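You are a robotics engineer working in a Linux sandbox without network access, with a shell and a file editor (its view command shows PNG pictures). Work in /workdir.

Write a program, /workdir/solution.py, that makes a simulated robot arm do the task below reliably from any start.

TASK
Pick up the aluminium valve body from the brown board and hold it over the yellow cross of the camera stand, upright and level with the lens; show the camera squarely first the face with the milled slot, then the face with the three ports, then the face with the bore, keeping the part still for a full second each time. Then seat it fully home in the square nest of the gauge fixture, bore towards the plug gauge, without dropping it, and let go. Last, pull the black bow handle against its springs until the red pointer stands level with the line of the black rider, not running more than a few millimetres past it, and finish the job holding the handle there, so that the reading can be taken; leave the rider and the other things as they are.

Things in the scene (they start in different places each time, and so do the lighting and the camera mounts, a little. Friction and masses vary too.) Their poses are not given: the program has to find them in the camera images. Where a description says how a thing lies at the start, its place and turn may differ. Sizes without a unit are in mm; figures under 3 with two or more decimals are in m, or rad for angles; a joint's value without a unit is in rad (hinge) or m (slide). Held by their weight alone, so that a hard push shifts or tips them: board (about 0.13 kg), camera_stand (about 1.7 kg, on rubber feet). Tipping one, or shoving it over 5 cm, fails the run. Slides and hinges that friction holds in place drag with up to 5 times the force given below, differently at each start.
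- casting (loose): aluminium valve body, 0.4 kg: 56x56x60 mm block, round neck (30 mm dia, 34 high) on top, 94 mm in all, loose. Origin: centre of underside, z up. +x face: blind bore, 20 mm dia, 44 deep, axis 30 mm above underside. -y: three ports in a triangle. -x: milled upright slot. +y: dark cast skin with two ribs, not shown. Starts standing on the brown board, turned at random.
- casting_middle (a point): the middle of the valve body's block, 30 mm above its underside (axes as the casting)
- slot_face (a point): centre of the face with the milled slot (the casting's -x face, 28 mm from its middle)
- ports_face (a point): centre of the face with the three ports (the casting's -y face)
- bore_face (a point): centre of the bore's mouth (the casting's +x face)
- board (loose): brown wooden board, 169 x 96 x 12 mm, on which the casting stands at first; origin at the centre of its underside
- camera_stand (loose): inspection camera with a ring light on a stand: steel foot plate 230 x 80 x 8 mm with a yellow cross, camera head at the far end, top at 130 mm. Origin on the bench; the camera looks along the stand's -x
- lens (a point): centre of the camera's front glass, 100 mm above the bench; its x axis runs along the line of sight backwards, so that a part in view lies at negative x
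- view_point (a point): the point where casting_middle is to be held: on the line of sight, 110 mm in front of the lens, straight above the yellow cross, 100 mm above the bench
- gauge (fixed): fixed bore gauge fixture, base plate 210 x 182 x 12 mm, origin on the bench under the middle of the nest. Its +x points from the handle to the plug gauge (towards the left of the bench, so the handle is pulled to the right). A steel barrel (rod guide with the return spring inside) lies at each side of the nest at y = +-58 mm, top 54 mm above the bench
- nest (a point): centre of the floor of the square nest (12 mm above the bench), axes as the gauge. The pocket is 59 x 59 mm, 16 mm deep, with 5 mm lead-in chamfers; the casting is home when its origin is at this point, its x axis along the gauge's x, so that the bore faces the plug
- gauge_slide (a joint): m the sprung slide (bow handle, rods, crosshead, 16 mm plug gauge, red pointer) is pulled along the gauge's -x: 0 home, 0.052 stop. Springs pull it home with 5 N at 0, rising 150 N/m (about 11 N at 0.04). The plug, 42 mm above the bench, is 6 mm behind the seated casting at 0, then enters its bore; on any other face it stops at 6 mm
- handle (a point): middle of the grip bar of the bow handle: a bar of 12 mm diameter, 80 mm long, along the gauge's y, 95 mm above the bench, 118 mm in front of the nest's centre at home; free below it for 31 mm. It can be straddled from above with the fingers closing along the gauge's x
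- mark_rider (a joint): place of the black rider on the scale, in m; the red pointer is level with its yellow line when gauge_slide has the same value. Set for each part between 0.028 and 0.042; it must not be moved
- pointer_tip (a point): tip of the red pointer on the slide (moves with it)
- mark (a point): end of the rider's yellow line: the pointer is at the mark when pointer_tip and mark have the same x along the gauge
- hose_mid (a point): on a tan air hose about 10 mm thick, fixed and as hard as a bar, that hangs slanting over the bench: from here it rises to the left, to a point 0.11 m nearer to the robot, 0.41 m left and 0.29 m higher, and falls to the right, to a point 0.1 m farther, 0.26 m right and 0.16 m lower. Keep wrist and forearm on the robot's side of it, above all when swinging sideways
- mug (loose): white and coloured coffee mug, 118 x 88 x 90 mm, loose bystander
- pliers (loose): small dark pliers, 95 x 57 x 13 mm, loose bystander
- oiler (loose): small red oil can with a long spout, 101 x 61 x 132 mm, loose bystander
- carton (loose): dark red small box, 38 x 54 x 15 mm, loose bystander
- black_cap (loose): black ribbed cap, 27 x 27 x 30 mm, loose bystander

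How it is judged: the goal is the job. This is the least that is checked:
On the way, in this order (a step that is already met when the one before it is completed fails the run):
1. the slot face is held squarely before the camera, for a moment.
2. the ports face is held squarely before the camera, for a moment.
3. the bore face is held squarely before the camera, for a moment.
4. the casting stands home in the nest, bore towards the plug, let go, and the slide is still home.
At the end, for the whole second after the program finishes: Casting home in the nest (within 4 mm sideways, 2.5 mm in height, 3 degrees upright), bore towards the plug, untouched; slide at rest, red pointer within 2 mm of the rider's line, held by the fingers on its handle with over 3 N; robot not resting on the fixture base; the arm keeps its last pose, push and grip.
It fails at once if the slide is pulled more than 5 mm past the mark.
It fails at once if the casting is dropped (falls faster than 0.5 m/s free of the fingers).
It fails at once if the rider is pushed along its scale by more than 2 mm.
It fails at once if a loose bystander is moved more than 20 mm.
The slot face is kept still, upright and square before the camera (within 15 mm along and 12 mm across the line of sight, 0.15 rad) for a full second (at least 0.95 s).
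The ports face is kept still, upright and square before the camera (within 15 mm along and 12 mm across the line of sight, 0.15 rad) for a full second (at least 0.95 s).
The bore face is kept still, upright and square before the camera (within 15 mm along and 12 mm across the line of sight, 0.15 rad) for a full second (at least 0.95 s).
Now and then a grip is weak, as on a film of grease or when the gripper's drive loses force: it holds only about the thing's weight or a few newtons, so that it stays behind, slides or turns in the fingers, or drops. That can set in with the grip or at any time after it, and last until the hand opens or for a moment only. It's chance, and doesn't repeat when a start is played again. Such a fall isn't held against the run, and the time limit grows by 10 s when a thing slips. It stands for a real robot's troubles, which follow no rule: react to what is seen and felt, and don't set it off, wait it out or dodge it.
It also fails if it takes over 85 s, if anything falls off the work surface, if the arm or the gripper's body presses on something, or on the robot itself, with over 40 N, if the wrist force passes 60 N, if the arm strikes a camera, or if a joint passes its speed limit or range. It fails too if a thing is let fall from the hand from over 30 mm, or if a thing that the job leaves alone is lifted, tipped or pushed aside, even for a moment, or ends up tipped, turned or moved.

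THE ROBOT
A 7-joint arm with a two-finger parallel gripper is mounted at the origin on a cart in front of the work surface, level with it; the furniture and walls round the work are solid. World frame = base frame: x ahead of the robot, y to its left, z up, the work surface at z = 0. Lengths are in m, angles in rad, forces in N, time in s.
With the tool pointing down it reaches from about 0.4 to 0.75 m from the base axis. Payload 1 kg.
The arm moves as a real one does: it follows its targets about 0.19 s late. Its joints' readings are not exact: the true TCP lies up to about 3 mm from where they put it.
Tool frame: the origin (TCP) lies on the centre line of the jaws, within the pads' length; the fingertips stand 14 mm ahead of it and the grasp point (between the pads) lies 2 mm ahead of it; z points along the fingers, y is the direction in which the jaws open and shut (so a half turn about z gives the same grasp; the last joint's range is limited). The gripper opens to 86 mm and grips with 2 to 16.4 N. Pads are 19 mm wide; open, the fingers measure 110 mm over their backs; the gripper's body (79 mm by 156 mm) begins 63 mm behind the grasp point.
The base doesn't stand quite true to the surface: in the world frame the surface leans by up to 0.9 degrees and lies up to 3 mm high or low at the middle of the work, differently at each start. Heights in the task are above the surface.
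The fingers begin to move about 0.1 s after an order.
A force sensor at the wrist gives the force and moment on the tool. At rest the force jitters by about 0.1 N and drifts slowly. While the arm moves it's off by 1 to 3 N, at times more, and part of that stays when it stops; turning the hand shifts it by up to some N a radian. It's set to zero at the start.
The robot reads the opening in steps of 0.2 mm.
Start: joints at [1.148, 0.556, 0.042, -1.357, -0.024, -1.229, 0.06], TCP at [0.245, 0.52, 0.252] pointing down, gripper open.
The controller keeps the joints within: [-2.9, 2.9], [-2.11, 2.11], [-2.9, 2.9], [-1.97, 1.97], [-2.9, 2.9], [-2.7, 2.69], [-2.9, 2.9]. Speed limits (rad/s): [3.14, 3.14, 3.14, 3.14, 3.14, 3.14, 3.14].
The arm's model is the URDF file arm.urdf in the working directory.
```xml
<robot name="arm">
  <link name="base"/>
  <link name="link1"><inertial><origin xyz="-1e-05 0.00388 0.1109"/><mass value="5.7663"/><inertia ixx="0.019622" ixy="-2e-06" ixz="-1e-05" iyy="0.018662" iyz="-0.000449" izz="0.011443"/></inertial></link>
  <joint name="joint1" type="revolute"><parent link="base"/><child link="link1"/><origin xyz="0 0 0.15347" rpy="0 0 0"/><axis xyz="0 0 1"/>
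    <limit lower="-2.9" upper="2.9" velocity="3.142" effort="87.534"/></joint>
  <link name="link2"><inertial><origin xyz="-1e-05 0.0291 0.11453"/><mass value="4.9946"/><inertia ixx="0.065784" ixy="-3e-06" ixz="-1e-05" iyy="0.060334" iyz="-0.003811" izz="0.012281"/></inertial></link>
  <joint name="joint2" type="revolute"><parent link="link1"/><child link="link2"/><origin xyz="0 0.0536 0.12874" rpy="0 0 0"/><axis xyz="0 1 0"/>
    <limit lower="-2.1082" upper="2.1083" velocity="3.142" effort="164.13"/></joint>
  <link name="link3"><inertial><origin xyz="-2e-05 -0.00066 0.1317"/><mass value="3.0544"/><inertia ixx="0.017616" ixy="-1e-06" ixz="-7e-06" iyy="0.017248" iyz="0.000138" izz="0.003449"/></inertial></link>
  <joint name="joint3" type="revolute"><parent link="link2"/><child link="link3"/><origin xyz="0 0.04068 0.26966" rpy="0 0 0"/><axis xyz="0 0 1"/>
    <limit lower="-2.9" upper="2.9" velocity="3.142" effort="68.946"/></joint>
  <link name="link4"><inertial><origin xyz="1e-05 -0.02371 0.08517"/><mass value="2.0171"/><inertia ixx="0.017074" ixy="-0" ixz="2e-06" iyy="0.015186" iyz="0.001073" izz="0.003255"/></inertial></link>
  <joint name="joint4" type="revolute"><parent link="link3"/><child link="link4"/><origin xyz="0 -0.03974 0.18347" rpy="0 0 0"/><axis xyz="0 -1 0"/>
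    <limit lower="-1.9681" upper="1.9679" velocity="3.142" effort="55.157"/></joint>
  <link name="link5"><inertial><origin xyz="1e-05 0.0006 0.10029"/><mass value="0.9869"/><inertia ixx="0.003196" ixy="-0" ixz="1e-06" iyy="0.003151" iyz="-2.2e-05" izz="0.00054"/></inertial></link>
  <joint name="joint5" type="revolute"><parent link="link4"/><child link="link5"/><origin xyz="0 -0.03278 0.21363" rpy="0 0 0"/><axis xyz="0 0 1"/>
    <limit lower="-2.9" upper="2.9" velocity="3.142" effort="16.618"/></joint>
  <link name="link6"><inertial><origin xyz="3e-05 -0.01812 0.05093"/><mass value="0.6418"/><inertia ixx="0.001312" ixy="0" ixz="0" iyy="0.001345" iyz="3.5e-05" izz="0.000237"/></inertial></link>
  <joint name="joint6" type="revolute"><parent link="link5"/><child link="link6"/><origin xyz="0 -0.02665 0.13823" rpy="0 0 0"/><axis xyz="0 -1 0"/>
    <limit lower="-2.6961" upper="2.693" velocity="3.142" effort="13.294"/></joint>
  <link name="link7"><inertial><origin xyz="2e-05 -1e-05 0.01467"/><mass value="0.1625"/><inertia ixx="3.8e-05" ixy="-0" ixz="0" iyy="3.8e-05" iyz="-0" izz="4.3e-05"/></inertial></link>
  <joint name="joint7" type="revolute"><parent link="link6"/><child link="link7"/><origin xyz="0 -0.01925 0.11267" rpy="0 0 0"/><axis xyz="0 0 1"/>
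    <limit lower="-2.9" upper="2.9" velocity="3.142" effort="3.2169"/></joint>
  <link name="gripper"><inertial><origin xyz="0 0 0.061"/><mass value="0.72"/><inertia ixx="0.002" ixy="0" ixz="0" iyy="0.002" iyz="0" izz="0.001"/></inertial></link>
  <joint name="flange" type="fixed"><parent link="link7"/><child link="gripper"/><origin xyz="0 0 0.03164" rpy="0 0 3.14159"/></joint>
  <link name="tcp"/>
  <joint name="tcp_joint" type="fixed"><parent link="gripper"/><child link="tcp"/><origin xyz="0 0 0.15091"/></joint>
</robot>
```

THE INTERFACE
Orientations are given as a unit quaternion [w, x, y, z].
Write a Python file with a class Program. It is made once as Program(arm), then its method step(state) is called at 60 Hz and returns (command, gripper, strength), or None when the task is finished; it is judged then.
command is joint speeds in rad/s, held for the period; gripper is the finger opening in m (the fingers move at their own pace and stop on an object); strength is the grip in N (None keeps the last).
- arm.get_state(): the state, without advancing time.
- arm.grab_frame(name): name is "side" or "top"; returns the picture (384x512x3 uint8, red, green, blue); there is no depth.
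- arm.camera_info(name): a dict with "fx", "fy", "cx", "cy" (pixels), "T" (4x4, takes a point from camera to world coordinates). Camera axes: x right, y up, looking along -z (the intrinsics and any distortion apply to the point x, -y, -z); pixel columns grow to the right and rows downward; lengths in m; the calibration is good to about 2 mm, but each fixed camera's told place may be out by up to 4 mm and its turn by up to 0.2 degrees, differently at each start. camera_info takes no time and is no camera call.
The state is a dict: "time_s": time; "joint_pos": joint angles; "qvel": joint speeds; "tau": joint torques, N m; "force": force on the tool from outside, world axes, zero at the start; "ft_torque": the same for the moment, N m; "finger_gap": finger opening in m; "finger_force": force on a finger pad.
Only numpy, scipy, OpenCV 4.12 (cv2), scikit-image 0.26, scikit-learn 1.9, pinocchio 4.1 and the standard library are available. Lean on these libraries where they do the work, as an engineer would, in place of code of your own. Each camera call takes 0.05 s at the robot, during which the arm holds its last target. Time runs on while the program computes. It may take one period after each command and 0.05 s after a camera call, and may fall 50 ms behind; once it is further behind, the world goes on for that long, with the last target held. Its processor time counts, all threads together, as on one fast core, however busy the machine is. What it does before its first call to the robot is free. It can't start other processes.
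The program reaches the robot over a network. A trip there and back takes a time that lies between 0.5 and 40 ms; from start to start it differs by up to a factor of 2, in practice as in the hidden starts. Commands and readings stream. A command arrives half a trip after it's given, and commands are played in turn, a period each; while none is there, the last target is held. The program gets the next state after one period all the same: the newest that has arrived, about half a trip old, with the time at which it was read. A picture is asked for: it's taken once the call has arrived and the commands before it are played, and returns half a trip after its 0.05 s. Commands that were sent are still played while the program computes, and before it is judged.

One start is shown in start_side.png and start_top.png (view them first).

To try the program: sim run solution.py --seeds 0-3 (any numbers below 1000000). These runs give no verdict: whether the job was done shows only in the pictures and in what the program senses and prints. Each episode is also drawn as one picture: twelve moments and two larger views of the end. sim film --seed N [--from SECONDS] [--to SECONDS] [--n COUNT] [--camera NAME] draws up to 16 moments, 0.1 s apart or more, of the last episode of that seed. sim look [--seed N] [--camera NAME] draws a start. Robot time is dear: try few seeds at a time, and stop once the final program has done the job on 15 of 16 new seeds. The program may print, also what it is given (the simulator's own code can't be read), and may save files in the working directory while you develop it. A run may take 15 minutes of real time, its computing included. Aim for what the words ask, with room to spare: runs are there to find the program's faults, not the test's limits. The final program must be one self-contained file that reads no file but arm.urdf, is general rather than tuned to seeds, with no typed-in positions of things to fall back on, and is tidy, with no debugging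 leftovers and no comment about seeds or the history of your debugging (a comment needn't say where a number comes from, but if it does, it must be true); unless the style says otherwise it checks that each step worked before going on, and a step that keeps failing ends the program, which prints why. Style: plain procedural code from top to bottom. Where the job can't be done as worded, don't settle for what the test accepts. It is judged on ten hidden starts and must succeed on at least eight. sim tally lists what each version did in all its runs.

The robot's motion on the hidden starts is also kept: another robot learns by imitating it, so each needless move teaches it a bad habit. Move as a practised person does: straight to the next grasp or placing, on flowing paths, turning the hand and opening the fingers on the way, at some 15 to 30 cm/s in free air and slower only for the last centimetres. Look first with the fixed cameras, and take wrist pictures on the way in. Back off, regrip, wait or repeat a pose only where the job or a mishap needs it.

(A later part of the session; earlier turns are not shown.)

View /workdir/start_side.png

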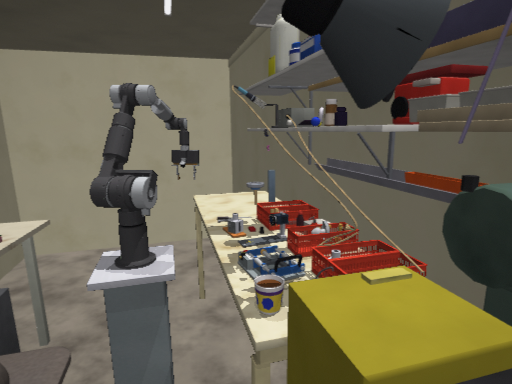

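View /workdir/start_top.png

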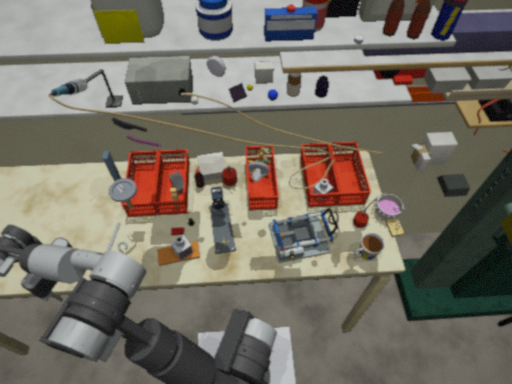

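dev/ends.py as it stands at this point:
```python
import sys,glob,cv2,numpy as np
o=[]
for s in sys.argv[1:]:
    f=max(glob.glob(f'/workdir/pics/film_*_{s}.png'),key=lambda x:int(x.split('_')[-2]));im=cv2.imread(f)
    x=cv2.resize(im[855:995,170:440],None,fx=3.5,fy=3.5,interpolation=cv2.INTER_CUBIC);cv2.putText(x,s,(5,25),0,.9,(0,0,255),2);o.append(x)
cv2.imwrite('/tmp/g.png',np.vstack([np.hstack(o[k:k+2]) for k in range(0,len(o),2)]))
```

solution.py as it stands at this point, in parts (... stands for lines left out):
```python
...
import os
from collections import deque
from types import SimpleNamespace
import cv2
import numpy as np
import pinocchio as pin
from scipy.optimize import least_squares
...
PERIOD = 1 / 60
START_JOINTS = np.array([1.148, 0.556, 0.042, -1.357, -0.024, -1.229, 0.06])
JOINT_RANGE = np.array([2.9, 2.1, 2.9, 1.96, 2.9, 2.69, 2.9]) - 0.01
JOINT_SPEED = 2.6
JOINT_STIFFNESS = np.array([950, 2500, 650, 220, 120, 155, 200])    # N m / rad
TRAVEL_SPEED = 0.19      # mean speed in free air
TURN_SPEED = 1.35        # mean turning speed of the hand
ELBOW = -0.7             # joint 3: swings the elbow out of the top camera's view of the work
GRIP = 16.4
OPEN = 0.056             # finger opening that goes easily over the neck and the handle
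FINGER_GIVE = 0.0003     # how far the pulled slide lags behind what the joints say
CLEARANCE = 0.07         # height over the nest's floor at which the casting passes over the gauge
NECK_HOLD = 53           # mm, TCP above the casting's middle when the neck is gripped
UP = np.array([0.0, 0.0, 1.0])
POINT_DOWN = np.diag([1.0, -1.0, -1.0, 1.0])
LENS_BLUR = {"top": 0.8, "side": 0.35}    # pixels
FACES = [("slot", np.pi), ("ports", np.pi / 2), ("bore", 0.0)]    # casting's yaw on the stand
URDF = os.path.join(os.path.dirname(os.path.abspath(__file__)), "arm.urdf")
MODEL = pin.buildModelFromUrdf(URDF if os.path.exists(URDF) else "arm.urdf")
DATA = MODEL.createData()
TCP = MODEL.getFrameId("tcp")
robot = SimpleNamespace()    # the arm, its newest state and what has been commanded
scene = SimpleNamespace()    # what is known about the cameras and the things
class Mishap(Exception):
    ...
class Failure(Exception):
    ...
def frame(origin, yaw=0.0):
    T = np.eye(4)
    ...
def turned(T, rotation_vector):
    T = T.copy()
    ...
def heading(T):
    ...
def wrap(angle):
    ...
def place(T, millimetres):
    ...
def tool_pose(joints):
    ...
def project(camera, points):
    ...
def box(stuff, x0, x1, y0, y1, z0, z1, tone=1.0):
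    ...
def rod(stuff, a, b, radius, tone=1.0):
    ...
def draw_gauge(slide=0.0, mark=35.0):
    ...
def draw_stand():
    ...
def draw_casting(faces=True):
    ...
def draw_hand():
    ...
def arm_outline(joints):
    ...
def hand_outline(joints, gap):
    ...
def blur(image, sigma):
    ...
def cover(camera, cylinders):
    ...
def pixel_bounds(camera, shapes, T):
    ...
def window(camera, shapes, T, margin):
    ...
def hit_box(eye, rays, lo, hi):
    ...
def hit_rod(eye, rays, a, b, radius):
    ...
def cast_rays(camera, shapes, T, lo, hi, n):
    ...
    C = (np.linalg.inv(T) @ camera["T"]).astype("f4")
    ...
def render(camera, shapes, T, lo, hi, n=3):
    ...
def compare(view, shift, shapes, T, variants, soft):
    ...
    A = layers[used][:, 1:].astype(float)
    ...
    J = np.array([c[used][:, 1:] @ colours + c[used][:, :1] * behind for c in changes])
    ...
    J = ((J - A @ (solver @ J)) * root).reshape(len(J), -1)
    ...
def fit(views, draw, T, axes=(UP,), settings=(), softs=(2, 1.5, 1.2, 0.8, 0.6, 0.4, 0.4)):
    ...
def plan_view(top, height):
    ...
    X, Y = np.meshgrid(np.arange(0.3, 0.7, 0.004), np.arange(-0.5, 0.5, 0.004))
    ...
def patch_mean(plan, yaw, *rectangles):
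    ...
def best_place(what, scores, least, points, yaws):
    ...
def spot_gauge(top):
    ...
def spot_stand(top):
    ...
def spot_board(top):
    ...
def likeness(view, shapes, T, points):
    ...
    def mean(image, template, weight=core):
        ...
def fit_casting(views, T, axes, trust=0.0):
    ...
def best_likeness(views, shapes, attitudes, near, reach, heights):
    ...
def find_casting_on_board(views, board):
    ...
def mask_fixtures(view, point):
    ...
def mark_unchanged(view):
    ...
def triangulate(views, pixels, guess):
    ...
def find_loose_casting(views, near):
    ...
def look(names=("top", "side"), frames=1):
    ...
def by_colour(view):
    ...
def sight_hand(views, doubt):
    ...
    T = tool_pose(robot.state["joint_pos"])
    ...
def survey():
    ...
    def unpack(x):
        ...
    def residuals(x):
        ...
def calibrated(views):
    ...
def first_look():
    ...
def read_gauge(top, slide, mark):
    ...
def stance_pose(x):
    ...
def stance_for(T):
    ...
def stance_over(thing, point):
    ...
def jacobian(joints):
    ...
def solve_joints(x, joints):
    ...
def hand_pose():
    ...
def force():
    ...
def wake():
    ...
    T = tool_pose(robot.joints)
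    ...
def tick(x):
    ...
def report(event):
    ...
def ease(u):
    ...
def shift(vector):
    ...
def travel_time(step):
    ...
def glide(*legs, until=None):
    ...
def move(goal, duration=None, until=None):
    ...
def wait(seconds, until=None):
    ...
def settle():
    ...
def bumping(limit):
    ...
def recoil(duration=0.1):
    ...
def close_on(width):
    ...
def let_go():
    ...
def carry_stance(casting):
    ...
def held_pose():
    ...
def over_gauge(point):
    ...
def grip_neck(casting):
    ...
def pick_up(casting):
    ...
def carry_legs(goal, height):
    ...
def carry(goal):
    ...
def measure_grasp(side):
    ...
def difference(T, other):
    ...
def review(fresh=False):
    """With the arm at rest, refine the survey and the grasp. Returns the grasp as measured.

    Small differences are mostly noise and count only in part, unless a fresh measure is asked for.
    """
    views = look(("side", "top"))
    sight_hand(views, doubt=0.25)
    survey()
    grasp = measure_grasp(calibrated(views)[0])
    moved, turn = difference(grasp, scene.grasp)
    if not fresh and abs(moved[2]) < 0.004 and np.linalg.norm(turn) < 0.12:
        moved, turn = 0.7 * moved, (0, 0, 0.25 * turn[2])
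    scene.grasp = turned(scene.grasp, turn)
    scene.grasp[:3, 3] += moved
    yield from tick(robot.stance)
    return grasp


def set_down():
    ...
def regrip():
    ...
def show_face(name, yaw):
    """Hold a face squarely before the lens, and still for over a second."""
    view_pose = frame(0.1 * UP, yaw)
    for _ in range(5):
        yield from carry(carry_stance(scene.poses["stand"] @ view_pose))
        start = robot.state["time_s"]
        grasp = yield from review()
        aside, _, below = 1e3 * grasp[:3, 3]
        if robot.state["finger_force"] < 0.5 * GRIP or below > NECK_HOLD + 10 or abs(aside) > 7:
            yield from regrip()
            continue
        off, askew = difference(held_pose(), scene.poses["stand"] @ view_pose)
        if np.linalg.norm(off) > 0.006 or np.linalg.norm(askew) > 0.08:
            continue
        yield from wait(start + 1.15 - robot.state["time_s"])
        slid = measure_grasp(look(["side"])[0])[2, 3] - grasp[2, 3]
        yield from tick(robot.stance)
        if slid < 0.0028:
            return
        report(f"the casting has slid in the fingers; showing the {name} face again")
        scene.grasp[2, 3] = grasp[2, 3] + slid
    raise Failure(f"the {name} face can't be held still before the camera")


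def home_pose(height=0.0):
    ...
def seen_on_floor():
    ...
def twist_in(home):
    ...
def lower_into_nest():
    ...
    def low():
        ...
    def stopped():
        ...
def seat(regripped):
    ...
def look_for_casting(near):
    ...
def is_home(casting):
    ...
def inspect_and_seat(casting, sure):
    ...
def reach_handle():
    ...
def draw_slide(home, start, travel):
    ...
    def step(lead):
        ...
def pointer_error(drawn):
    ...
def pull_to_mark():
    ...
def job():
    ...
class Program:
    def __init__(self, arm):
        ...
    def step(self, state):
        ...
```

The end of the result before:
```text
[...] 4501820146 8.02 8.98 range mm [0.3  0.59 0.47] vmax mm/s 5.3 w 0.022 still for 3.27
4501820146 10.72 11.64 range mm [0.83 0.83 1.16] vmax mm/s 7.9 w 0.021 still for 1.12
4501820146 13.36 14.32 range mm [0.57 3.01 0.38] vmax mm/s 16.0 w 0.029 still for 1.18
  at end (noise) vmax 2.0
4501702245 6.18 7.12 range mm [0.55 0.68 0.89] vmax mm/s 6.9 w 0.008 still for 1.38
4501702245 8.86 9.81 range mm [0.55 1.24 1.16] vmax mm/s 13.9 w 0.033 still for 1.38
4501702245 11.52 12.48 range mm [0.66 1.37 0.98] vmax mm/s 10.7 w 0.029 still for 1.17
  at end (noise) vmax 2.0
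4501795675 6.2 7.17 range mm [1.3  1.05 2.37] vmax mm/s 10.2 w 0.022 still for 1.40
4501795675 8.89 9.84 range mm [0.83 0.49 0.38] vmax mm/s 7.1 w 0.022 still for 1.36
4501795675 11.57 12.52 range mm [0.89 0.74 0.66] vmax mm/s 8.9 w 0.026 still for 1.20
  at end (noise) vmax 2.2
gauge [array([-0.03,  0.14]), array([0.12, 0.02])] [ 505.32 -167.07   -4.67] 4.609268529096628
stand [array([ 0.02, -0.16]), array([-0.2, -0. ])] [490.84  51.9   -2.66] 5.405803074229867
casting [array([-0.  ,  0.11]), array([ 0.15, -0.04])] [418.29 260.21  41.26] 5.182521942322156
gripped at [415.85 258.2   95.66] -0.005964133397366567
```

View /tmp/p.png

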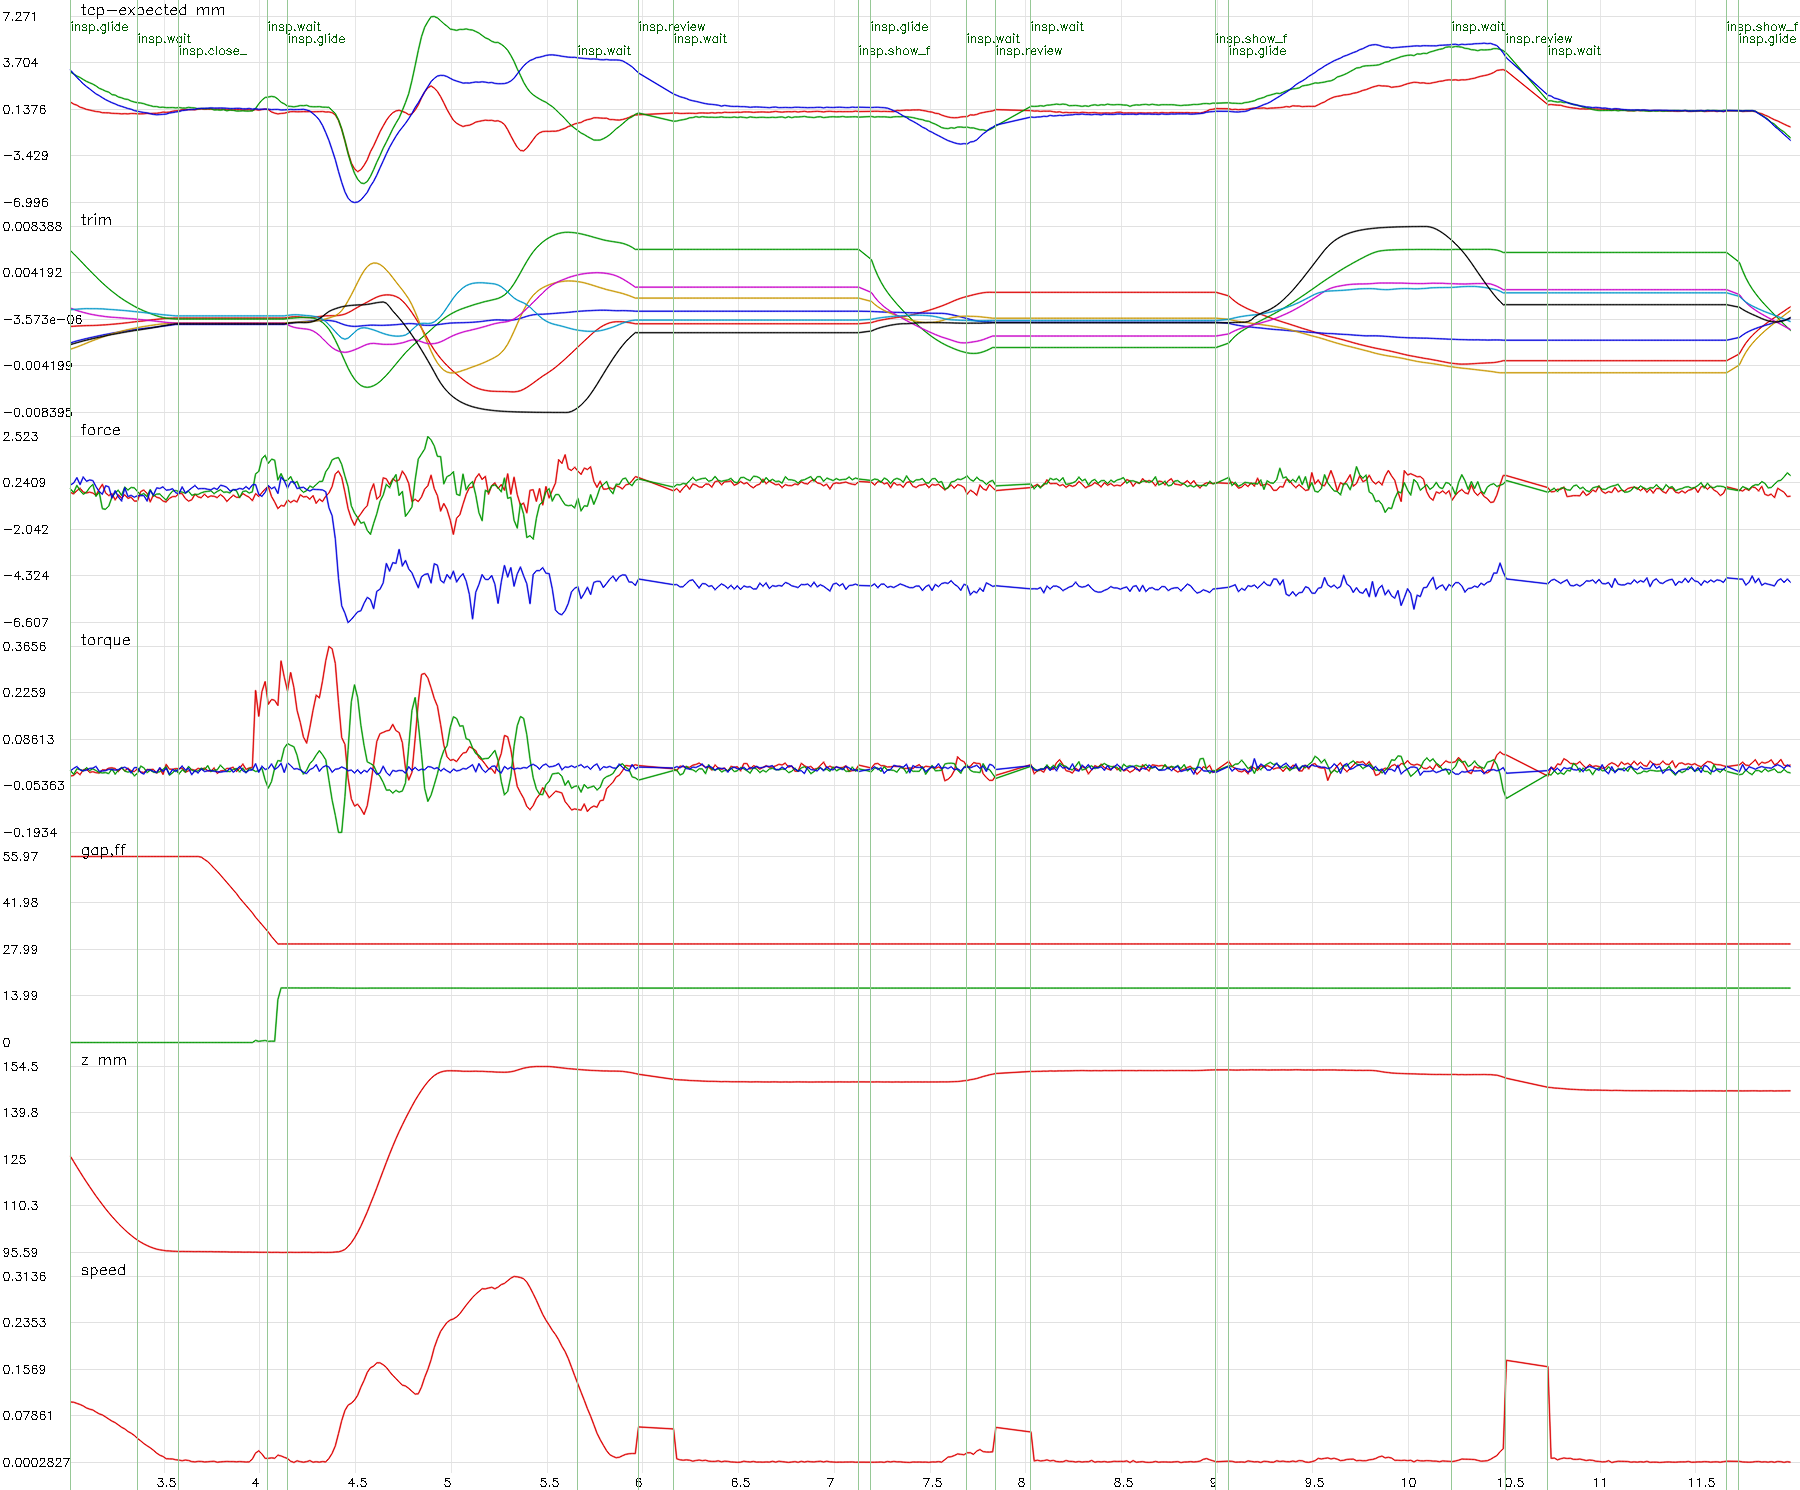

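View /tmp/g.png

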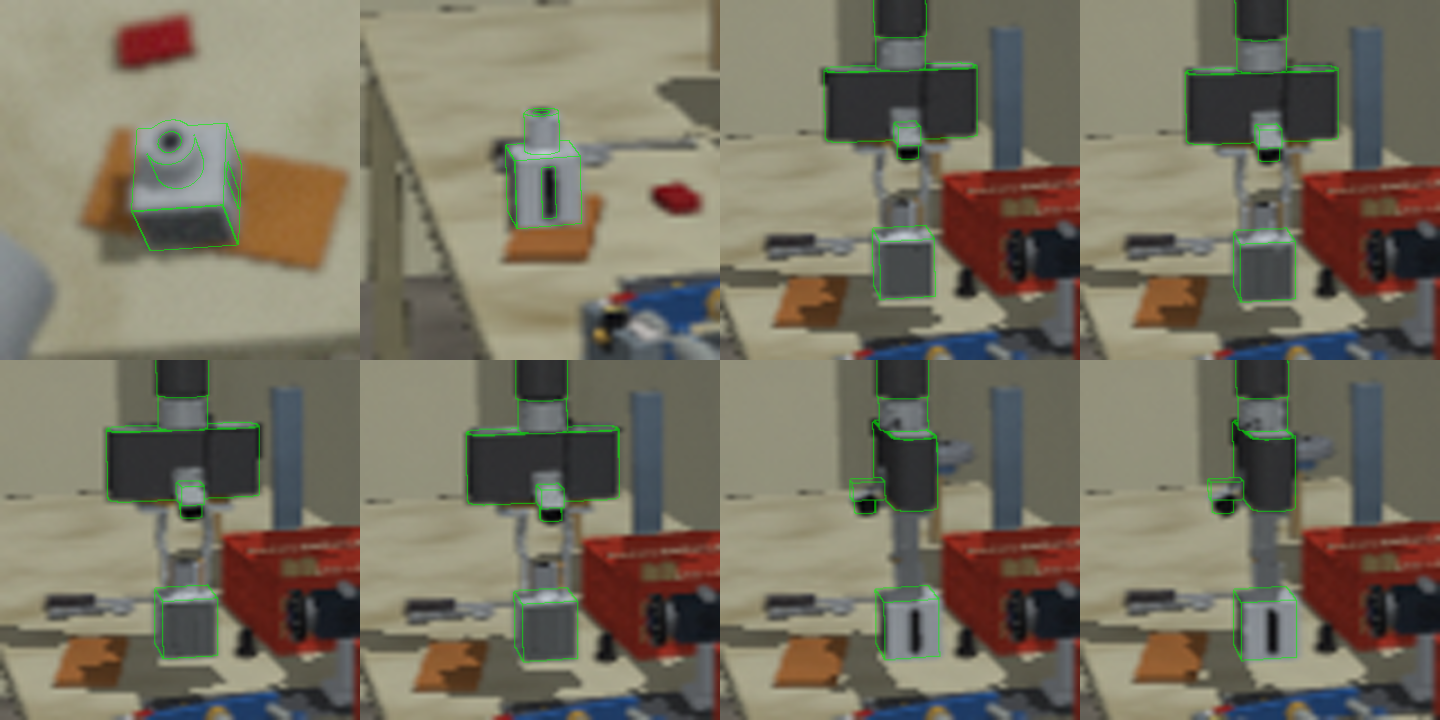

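```bash
cd /workdir && export OMP_NUM_THREADS=1 OPENBLAS_NUM_THREADS=1 && python - <<'E'
s=open('solution.py').read()
def sub(a,b):
    global s
    assert a in s,a
    s=s.replace(a,b)
sub('''    views = look(("side", "top"))
''','''    yield from wait(0.3)    # the joints creep the last millimetres to their targets
    views = look(("side", "top"))
''')
sub("wait(start + 1.15 - ","wait(start + 1.25 - ")
open('solution.py','w').write(s)
E
sim run solution.py --seeds 2000-2003 | grep -v drawn && sim run solution.py --seeds 2004-2007 | grep -v drawn && python dev/ends.py 2000 2001 2002 2003 2004 2005 2006 2007
```

View /tmp/g.png

```text
seed 2000: ran (28.57 s, 1.36 s of it while the program computed)
  peaks (forces smoothed over 0.04 s; joint_speed as a share of its limit): {'wrist_N': 11.73, 'joint_speed': 0.77}
  printed:
    At 4.9 s the grip gave way; looking for the casting.
    At 27.3 s the pointer is held 0.1 mm from the mark.
seed 2001: ran (21.74 s, 0.97 s of it while the program computed)
  peaks (forces smoothed over 0.04 s; joint_speed as a share of its limit): {'wrist_N': 12.5, 'joint_speed': 0.67}
  printed:
    At 20.4 s the pointer is held 0.2 mm from the mark.
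seed 2002: ran (22.78 s, 0.96 s of it while the program computed)
  peaks (forces smoothed over 0.04 s; joint_speed as a share of its limit): {'wrist_N': 11.29, 'joint_speed': 0.74}
  printed:
    At 21.5 s the pointer is held 0.2 mm from the mark.
seed 2003: ran (21.6 s, 0.95 s of it while the program computed)
  peaks (forces smoothed over 0.04 s; joint_speed as a share of its limit): {'wrist_N': 11.23, 'joint_speed': 0.82}
  printed:
    At 20.3 s the pointer is held 0.1 mm from the mark.
4 run
seed 2004: ran (22.53 s, 1.03 s of it while the program computed)
  peaks (forces smoothed over 0.04 s; joint_speed as a share of its limit): {'wrist_N': 10.92, 'joint_speed': 0.8}
  printed:
    At 21.2 s the pointer is held 0.5 mm from the mark.
seed 2005: ran (21.79 s, 1.03 s of it while the program computed)
  peaks (forces smoothed over 0.04 s; joint_speed as a share of its limit): {'wrist_N': 10.75, 'joint_speed': 0.81}
  printed:
    At 20.5 s the pointer is held 0.1 mm from the mark.
seed 2006: ran (22.05 s, 0.98 s of it while the program computed)
  peaks (forces smoothed over 0.04 s; joint_speed as a share of its limit): {'wrist_N': 13.01, 'joint_speed': 0.77}
  printed:
    At 20.8 s the pointer is held 0.1 mm from the mark.
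seed 2007: ran (22.86 s, 0.96 s of it while the program computed)
  peaks (forces smoothed over 0.04 s; joint_speed as a share of its limit): {'wrist_N': 11.77, 'joint_speed': 0.77}
  printed:
    At 21.6 s the pointer is held 0.2 mm from the mark.
4 run
```

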